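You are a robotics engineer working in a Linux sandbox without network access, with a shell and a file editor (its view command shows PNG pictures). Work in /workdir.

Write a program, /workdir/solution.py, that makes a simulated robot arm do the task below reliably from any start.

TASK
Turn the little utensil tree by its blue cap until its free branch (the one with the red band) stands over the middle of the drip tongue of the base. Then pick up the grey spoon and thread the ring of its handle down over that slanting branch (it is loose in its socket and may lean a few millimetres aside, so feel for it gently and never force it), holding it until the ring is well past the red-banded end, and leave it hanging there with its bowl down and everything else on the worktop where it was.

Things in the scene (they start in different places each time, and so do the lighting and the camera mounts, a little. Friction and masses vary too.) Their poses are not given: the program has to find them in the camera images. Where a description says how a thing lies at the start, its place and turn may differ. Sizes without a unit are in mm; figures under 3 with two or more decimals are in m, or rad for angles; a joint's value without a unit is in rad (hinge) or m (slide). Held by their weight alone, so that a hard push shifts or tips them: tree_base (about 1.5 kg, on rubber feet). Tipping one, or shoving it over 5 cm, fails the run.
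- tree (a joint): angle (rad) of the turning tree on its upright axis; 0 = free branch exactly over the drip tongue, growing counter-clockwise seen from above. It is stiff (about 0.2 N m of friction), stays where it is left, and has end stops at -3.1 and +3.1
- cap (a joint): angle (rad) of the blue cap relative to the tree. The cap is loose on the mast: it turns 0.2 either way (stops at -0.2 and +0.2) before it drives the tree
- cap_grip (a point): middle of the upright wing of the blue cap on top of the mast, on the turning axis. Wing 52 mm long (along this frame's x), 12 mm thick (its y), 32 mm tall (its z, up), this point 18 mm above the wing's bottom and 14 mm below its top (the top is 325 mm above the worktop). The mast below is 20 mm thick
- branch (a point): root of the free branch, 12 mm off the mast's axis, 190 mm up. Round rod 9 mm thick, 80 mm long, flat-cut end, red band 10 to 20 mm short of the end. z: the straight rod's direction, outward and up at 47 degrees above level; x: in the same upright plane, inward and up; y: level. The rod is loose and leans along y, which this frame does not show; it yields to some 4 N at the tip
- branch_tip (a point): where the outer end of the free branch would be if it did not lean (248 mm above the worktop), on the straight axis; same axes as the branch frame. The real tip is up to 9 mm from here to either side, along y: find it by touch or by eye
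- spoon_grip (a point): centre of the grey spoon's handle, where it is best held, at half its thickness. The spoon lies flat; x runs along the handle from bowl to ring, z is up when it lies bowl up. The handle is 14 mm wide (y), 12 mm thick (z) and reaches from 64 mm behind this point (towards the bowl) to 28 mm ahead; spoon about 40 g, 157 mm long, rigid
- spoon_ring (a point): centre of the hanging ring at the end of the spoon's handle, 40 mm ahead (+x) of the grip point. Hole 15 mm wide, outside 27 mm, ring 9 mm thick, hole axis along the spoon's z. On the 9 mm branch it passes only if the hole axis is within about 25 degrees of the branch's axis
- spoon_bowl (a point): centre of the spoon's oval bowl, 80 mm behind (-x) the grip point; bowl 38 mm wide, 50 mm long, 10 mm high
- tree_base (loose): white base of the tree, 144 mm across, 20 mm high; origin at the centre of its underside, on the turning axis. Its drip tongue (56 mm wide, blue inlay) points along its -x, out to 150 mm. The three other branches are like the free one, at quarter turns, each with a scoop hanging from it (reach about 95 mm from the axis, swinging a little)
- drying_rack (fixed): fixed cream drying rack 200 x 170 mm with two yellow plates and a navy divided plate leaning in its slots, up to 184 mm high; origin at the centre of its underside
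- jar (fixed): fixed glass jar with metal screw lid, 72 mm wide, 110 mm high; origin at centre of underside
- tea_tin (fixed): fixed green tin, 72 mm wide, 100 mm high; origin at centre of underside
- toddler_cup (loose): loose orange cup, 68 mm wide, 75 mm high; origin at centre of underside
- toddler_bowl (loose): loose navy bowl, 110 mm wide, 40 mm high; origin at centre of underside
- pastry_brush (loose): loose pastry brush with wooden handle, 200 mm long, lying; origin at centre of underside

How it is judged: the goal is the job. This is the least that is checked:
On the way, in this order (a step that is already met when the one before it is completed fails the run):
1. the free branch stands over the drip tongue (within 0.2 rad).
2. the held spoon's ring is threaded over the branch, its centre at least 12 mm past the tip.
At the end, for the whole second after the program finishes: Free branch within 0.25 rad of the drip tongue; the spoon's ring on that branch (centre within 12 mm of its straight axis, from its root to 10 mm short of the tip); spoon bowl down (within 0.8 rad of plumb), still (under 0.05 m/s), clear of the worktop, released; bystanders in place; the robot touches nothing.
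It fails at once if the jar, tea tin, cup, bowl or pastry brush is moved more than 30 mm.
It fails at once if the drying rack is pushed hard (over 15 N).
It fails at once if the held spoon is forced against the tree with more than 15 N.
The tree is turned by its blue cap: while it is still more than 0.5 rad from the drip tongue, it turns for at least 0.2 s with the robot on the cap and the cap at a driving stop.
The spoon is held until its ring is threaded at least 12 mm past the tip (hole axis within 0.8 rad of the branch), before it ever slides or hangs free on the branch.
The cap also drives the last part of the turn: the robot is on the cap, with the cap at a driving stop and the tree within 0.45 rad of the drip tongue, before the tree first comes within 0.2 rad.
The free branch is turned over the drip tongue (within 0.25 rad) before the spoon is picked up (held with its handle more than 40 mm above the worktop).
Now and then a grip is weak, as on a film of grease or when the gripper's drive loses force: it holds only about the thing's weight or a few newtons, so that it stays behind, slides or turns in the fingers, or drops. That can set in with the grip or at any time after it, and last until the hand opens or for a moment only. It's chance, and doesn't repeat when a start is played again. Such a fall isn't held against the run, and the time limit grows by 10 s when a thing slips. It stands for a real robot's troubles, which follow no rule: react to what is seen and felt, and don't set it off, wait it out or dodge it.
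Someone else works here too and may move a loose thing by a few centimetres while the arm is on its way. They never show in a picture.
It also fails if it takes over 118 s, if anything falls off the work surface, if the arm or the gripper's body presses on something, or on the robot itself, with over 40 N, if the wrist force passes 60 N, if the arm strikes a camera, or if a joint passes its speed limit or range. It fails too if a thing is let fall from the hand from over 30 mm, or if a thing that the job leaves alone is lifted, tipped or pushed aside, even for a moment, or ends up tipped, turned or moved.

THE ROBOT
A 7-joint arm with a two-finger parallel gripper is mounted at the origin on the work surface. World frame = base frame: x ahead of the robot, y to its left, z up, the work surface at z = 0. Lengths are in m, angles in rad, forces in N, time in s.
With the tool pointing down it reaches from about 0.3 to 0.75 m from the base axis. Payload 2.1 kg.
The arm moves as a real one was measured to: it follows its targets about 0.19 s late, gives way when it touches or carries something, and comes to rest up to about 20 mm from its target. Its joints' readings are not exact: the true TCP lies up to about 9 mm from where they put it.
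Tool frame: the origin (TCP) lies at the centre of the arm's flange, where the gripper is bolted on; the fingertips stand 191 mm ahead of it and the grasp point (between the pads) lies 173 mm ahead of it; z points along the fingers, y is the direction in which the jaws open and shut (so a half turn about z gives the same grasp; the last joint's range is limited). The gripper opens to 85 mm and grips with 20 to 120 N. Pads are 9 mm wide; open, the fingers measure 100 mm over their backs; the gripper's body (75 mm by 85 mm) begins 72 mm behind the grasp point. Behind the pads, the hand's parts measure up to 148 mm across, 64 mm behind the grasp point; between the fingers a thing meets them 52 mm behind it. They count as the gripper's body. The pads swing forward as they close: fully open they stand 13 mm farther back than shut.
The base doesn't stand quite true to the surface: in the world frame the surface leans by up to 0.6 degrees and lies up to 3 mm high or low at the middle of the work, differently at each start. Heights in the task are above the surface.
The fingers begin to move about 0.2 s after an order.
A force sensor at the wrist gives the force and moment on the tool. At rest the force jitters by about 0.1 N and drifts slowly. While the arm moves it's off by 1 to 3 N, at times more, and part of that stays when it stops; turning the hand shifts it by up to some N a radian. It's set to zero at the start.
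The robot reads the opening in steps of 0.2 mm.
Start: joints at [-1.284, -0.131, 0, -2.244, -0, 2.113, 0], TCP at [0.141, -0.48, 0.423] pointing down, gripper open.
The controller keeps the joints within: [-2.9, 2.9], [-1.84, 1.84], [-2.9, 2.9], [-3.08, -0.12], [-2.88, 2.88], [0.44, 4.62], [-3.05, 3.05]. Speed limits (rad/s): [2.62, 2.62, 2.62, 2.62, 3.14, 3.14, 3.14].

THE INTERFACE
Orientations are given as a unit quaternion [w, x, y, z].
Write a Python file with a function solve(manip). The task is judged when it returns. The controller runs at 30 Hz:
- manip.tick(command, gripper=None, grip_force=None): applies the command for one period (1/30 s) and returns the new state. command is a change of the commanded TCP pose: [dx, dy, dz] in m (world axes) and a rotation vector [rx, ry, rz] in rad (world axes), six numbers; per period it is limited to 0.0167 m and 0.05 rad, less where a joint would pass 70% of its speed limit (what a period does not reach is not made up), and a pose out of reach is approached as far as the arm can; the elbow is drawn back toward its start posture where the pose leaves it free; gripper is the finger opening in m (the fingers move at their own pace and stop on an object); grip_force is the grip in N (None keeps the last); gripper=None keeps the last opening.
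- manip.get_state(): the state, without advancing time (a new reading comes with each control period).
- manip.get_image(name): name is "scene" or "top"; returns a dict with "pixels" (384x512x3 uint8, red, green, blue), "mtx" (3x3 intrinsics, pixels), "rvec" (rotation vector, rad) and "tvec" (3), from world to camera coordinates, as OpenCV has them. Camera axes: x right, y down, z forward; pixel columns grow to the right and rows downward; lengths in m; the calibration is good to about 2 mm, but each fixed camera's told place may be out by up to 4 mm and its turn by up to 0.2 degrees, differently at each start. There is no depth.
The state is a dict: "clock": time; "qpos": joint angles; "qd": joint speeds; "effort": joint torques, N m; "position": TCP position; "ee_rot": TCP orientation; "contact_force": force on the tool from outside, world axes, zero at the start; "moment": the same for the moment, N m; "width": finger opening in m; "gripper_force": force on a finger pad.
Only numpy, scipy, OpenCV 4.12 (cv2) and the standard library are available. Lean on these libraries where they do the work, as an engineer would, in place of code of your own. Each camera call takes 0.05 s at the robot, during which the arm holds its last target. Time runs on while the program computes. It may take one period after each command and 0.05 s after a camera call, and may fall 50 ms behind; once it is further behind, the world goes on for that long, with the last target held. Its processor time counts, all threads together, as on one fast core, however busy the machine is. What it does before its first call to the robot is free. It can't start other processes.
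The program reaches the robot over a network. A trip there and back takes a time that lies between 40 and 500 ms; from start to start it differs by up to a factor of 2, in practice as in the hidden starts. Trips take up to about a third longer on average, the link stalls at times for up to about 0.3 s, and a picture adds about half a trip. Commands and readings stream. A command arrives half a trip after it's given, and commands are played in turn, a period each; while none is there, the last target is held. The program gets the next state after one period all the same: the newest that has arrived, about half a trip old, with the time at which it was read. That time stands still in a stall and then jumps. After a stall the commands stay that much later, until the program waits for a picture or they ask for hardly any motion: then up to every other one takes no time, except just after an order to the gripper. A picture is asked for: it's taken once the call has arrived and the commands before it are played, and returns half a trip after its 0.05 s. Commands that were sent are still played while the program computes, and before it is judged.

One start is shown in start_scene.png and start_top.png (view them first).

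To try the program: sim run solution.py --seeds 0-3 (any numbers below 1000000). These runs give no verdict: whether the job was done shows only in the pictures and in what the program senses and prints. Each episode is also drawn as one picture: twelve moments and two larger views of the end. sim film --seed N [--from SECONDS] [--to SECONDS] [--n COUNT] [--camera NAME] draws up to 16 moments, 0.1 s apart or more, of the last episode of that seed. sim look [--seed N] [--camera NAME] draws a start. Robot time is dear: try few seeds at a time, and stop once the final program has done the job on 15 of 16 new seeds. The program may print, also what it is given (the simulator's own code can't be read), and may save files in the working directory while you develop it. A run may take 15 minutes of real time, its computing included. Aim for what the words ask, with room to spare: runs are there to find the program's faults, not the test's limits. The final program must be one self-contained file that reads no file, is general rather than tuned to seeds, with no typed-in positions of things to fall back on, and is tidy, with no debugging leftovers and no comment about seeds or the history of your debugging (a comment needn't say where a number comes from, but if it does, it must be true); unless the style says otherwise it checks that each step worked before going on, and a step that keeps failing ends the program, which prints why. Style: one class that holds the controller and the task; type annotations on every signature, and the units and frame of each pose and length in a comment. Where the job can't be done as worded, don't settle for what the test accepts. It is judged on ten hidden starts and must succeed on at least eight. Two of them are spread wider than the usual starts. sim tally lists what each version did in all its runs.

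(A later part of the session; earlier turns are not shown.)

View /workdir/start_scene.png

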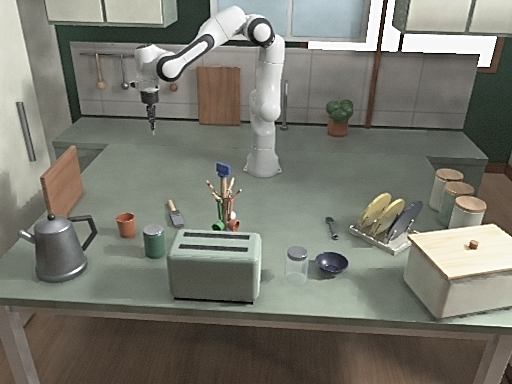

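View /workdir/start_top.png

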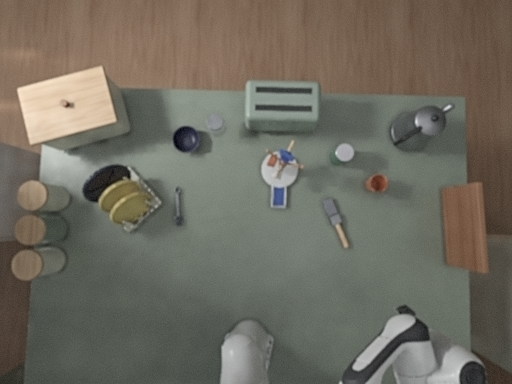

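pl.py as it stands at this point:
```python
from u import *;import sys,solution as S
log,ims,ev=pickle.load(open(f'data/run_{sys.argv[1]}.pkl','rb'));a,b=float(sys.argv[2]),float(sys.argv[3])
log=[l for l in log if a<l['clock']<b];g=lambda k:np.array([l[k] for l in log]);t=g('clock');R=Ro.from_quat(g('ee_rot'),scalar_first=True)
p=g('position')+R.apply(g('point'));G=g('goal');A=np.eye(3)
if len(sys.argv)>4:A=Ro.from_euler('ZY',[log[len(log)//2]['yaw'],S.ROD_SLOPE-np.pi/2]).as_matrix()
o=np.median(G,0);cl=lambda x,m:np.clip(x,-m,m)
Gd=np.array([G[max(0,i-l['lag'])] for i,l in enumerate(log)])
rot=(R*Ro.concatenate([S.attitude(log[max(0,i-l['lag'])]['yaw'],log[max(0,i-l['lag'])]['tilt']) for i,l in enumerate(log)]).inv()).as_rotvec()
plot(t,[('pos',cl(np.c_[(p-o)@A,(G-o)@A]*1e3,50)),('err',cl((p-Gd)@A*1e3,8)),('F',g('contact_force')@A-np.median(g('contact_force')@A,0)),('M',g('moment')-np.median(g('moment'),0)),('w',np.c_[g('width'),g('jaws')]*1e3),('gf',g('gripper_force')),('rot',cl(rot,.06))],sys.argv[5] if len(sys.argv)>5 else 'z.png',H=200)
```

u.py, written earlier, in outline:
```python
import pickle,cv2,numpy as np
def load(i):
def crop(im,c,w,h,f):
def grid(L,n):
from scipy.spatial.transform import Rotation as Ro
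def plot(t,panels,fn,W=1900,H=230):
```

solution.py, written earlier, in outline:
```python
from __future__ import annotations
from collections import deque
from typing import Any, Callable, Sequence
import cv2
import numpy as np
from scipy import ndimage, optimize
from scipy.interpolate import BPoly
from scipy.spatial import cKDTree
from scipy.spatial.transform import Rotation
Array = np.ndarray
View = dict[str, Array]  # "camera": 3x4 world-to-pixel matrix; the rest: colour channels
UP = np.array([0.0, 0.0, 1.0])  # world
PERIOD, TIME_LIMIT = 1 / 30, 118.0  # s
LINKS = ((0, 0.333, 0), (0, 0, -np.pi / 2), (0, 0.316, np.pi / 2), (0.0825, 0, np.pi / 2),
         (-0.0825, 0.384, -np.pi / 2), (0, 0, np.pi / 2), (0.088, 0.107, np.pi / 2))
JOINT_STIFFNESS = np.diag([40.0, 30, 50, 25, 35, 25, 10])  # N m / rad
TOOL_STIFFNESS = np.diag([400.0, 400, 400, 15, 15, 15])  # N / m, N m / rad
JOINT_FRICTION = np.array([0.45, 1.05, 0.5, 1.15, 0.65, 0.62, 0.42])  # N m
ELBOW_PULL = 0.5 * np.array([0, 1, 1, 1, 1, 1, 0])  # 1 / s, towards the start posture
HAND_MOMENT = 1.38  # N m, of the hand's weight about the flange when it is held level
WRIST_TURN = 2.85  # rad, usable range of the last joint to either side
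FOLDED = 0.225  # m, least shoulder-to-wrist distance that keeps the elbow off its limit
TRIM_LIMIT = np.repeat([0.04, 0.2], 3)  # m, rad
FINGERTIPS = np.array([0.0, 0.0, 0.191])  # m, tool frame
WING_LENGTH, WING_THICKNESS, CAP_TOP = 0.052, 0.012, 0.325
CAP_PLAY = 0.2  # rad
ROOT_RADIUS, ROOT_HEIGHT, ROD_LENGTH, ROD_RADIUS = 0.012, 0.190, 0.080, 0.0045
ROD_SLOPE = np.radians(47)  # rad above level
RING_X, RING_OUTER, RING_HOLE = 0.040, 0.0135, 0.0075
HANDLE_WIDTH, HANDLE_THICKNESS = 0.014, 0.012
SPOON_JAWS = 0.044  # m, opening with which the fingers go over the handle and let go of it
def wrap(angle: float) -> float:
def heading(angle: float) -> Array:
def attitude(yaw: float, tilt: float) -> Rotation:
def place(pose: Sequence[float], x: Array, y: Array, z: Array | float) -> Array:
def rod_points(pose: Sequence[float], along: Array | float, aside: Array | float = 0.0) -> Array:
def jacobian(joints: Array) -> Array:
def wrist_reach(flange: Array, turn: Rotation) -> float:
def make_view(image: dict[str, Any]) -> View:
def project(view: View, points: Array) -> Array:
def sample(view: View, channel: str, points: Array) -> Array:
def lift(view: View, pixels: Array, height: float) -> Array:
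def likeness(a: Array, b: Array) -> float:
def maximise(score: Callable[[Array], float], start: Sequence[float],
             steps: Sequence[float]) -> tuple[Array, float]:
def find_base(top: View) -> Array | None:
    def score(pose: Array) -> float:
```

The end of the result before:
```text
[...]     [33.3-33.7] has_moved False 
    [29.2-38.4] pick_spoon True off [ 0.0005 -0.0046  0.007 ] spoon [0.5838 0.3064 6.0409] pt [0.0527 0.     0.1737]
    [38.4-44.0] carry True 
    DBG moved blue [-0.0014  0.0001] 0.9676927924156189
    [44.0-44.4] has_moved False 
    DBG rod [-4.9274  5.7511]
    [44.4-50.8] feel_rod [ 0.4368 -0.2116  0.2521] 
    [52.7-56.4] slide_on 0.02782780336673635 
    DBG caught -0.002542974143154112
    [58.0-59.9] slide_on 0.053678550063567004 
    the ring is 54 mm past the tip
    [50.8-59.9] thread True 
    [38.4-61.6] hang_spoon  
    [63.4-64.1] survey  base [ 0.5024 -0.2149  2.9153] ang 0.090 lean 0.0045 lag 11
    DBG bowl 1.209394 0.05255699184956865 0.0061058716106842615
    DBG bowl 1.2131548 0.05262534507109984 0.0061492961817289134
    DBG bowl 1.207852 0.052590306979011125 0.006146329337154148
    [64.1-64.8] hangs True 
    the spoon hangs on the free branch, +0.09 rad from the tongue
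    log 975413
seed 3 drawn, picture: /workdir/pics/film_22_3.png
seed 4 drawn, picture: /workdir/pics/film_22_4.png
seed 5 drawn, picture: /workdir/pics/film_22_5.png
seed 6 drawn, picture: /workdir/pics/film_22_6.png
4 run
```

```bash
cd /workdir; python3 pl.py 372 14 25; cp z.png z2.png; python3 pl.py 998182 14 27; cp z.png z3.png;  python3 -c "
from u import *;import solution as S
log,ims,ev=pickle.load(open('data/run_372.pkl','rb'));L=[]
for n,im,s,_ in ims:
    if n=='top':
        P=S.make_view(im)['camera']@np.r_[.67,-.26,.1,1];L.append(crop(im['pixels'],P[:2]/P[2],90,90,4))
cv2.imwrite('z.png',grid(L,5))"
```

View /workdir/z2.png

View /workdir/z3.png

View /workdir/z.png

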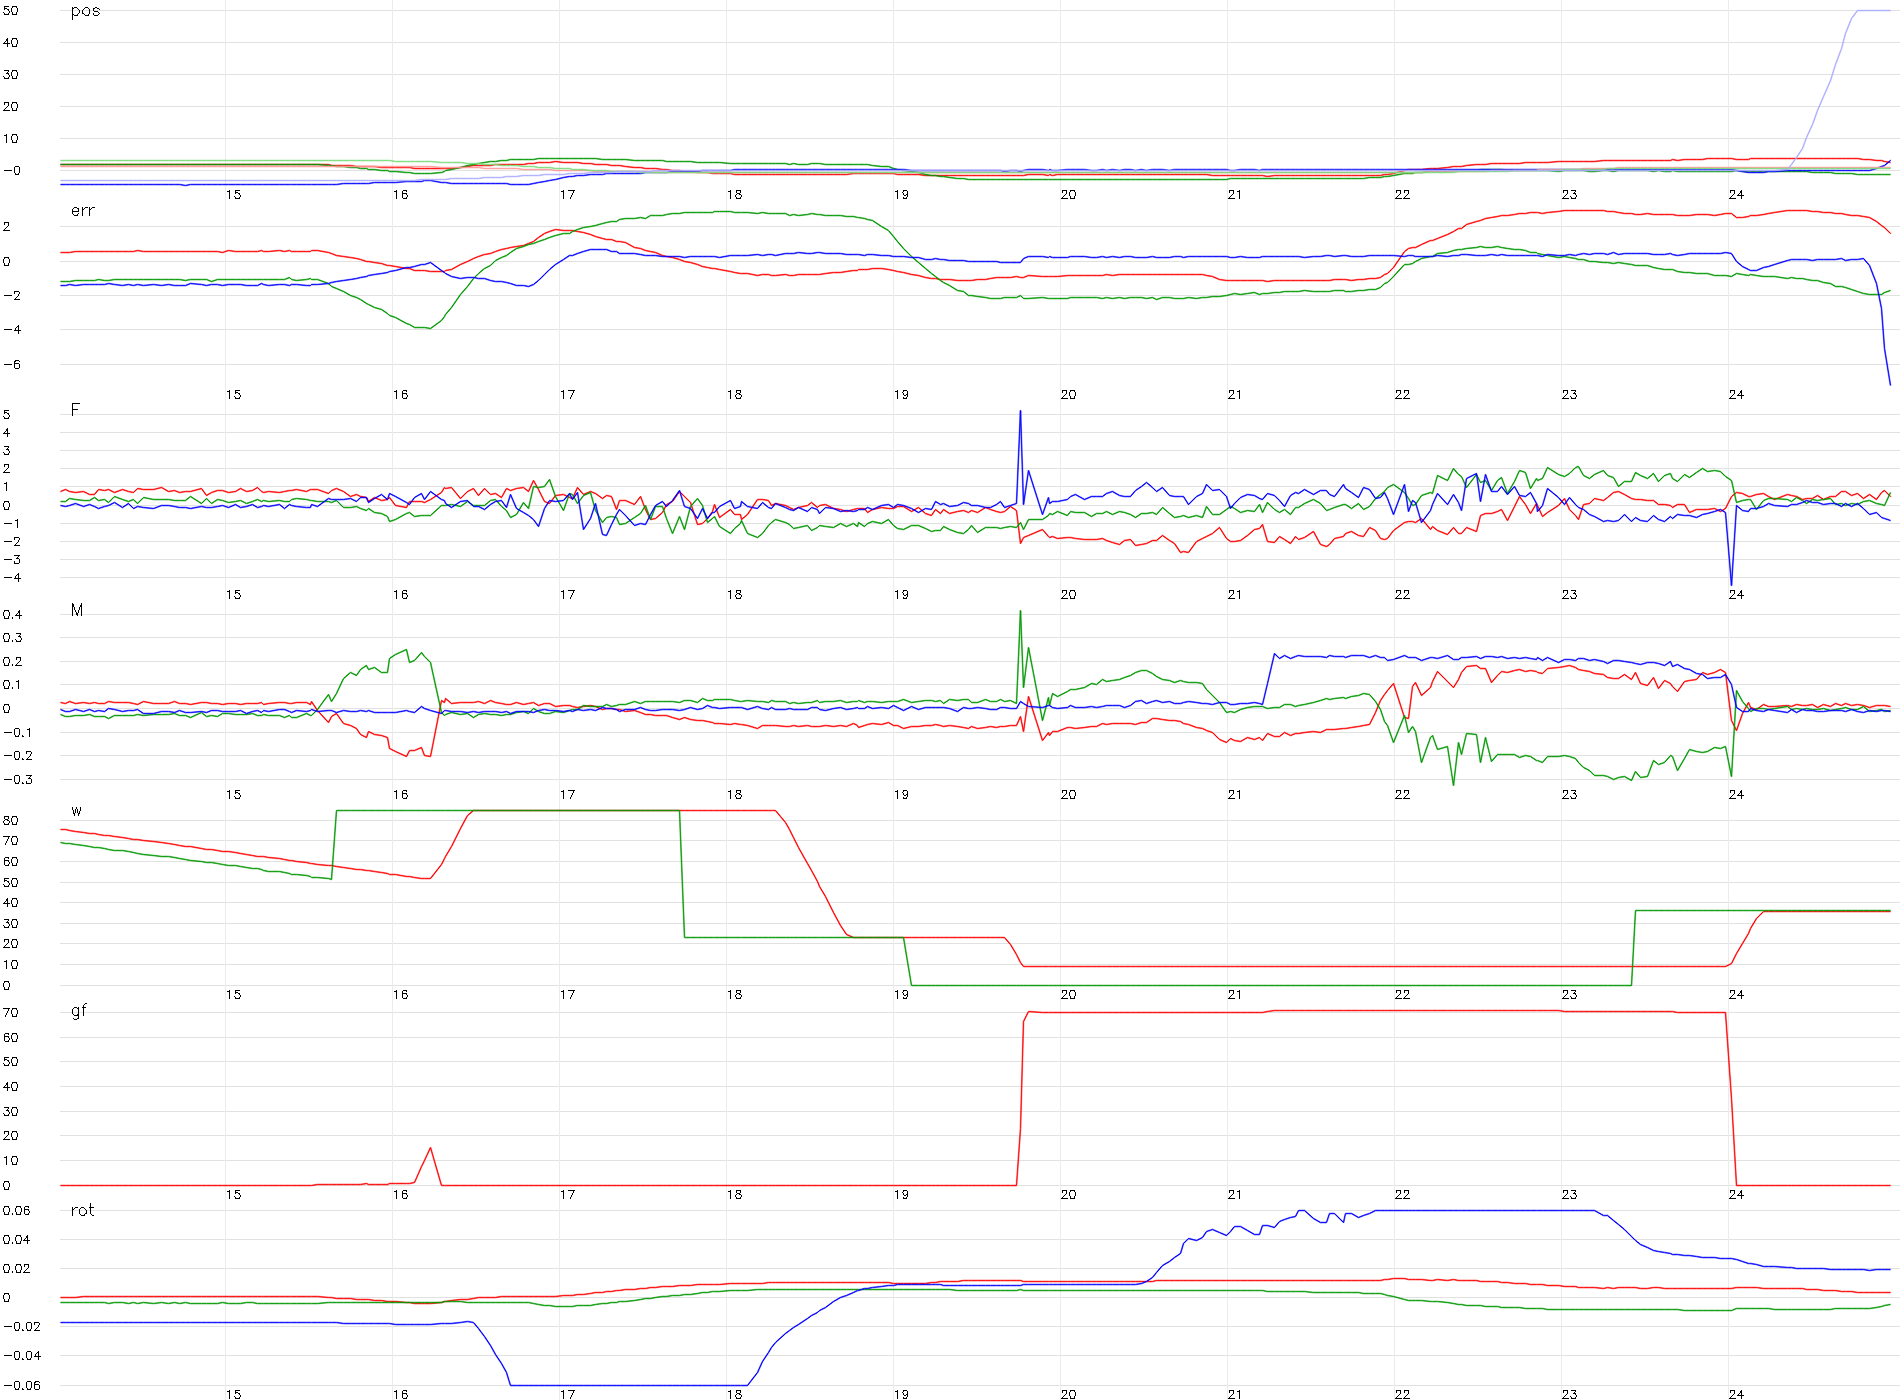

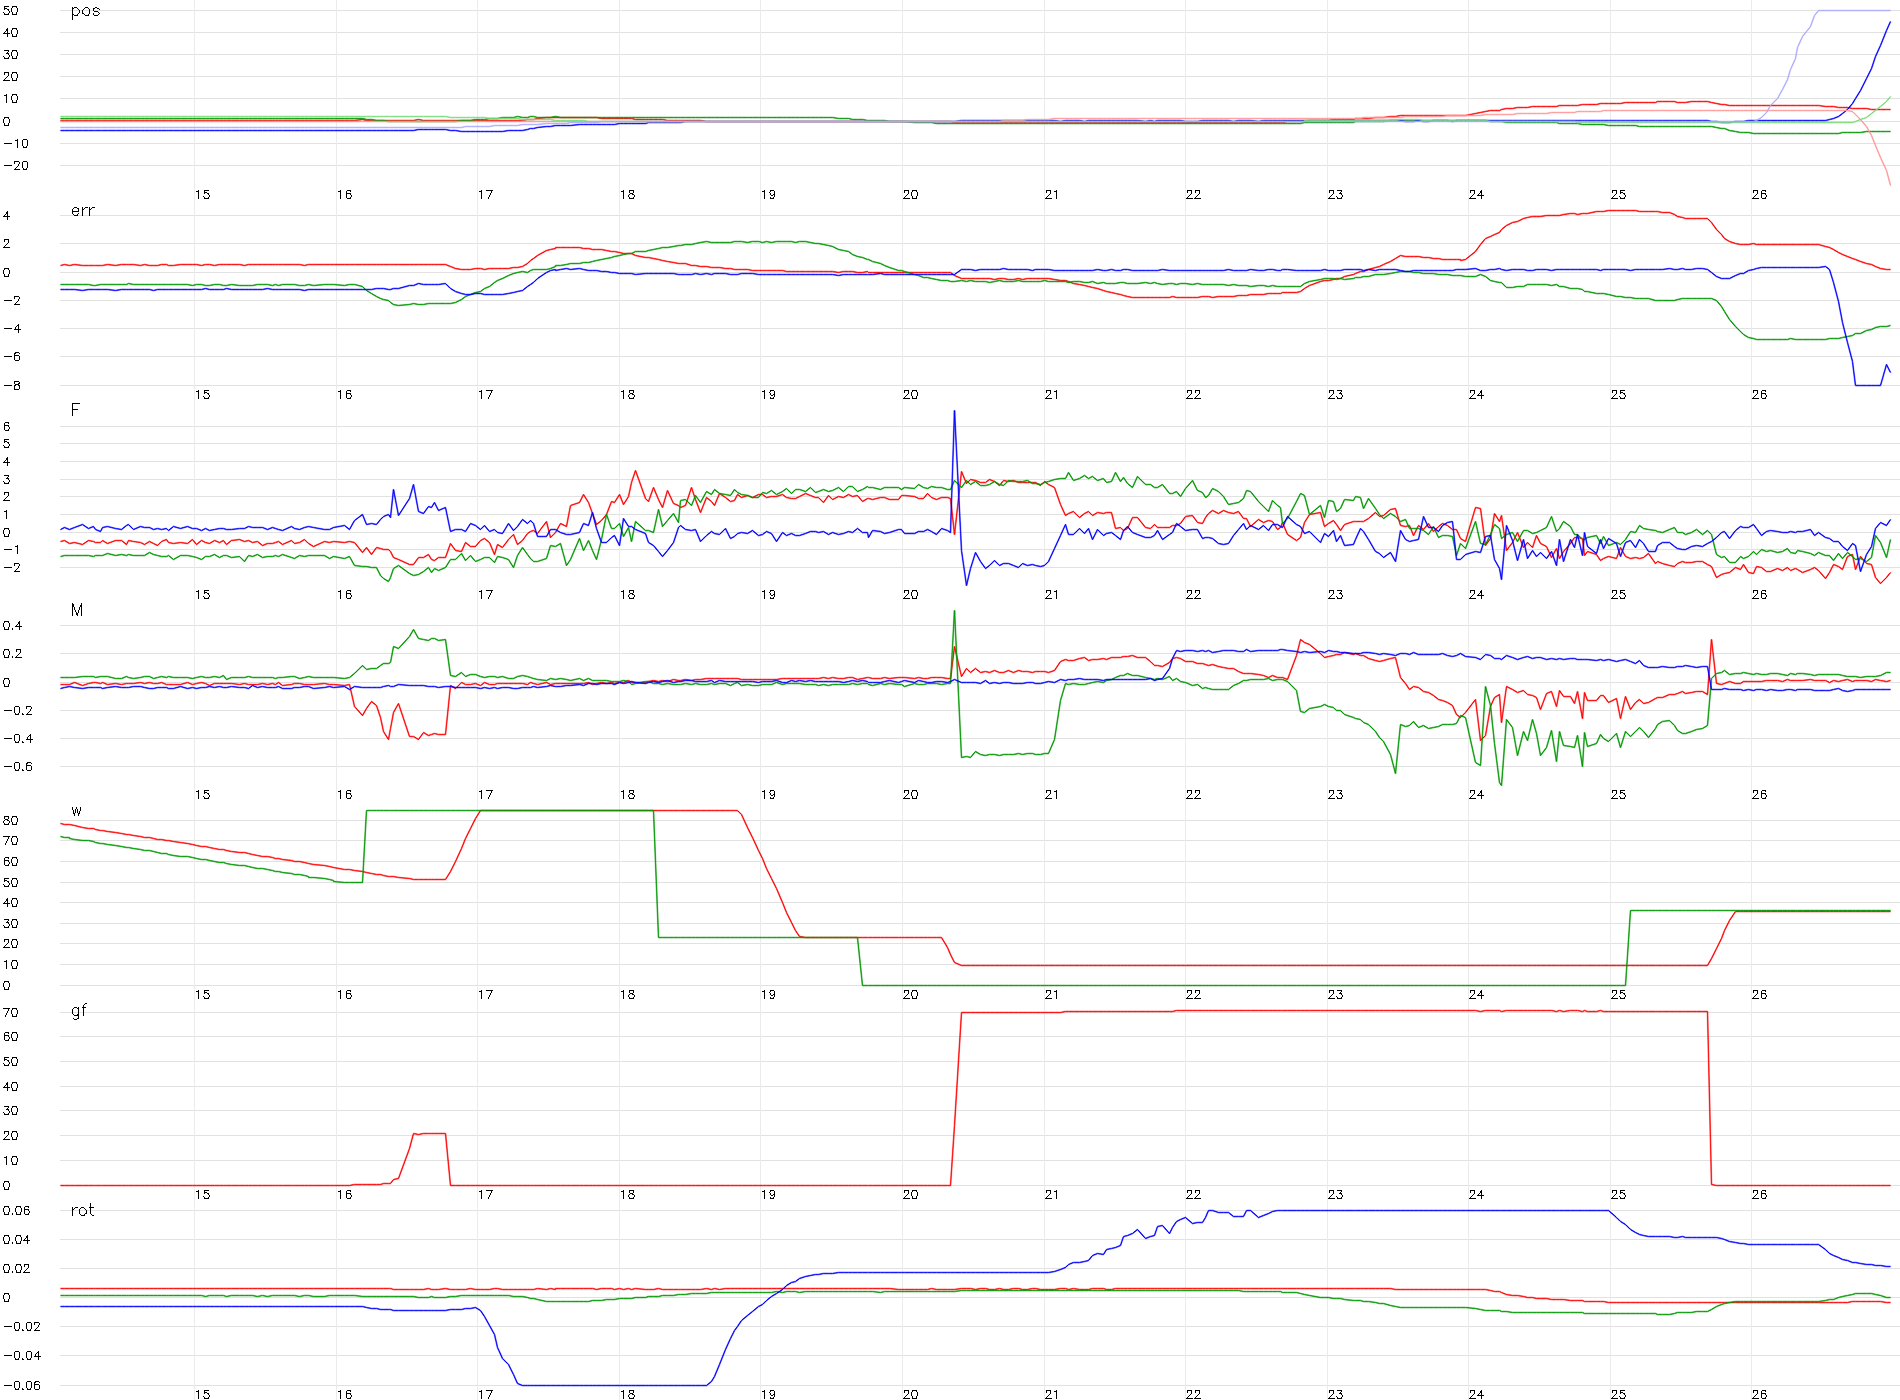

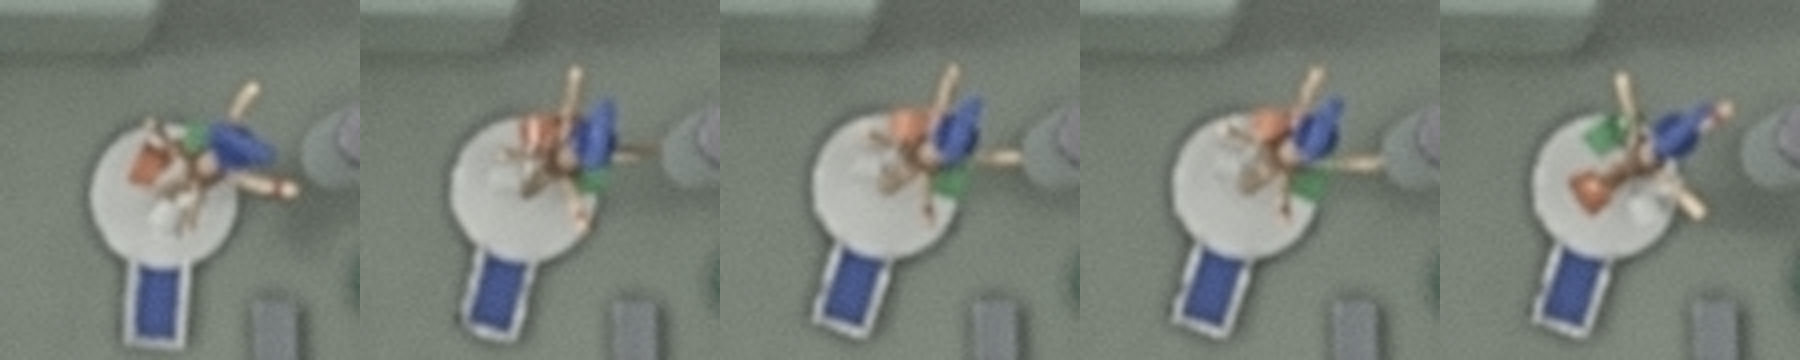

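```bash
cd /workdir; cat > a8.py <<'E'
from u import *;import solution as S,glob
from scipy import ndimage
np.set_printoptions(precision=3,suppress=True,linewidth=200)
log,ims,ev=pickle.load(open('data/run_372.pkl','rb'))
for n,im,s,_ in ims:
    if n=='top':
        top=S.make_view(im);labels,c=ndimage.label((top["blue"] > 0.17) & (top["light"] > 3.9))
        print([(l,(labels==l).sum(),np.argwhere(labels==l).mean(0).round(),top['light'][labels==l].mean().round(2),top['blue'][labels==l].max().round(2)) for l in np.flatnonzero(np.bincount(labels.ravel()) > 40)[1:]],S.find_base(top))
E
python3 a8.py; grep -n "def find_base" -A28 solution.py
```

```text
[(np.int64(13), np.int64(122), array([155., 345.]), np.float32(4.61), np.float32(0.5)), (np.int64(16), np.int64(158), array([194., 325.]), np.float32(4.61), np.float32(0.43))] [ 0.665 -0.261  3.133]
[(np.int64(3), np.int64(41), array([144., 181.]), np.float32(3.98), np.float32(0.22)), (np.int64(13), np.int64(122), array([153., 345.]), np.float32(4.67), np.float32(0.48)), (np.int64(19), np.int64(162), array([192., 320.]), np.float32(4.58), np.float32(0.44))] [ 0.672 -0.261  2.942]
[(np.int64(6), np.int64(112), array([152., 345.]), np.float32(4.64), np.float32(0.51)), (np.int64(13), np.int64(166), array([190., 319.]), np.float32(4.58), np.float32(0.44))] [ 0.676 -0.263  2.879]
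[(np.int64(7), np.int64(105), array([151., 345.]), np.float32(4.64), np.float32(0.47)), (np.int64(14), np.int64(166), array([191., 319.]), np.float32(4.58), np.float32(0.43))] [ 0.676 -0.262  5.378]
[(np.int64(11), np.int64(107), array([152., 345.]), np.float32(4.61), np.float32(0.45)), (np.int64(14), np.int64(165), array([191., 319.]), np.float32(4.57), np.float32(0.43))] [ 0.677 -0.263  2.871]
152:def find_base(top: View) -> Array | None:
153-    """Flat pose of the tree's base, with the tongue's heading as its yaw."""
154-    x, y = np.meshgrid(np.arange(-0.087, 0.165, 0.003), np.arange(-0.087, 0.088, 0.003))
155-    radius = np.hypot(x, y)
156-    inlay = ndimage.gaussian_filter(1.0 * ((radius > 0.072) & (abs(x - 0.072) < 0.072)
157-                                           & (abs(y) < 0.021)), 1.2)
158-    disc = ndimage.gaussian_filter(1.0 * (radius < 0.072), 1.2)
159-    tongue = (x > 0.06) & (abs(y) < 0.04)
160-    rim = (abs(radius - 0.072) < 0.012) & ((x < 0) | (abs(y) > 0.036))
161-
162-    def score(pose: Array) -> float:
163-        blue = sample(top, "blue", place(pose, x[tongue], y[tongue], 0.008))
164-        light = sample(top, "light", place(pose, x[rim], y[rim], 0.02))
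165-        return likeness(blue, inlay[tongue]) + likeness(light, disc[rim])
166-
167-    fits = []
168-    labels, count = ndimage.label((top["blue"] > 0.17) & (top["light"] > 3.9))
169-    for label in np.flatnonzero(np.bincount(labels.ravel()) > 60)[1:]:
170-        spot = lift(top, np.argwhere(labels == label)[:, ::-1], 0.008).mean(0)
171-        poses = [np.r_[spot - 0.108 * heading(a)[:2], a] for a in np.arange(0, 2 * np.pi, 0.1)]
172-        fits.append(maximise(score, max(poses, key=score), [0.004, 0.004, 0.05]))
173-    pose, quality = max(fits, key=lambda fit: fit[1], default=(None, 0.0))
174-    return pose if quality > 1.15 else None
175-
176-
177-def find_cap(top: View, base: Array) -> Array:
178-    """World x, y (m) of the cap's middle; the worktop's lean puts it a little off the base's."""
179-    x, y = np.meshgrid(*[np.arange(-0.04, 0.041, 0.002)] * 2)
180-    points = place(base, x, y, CAP_TOP - 0.017)
```

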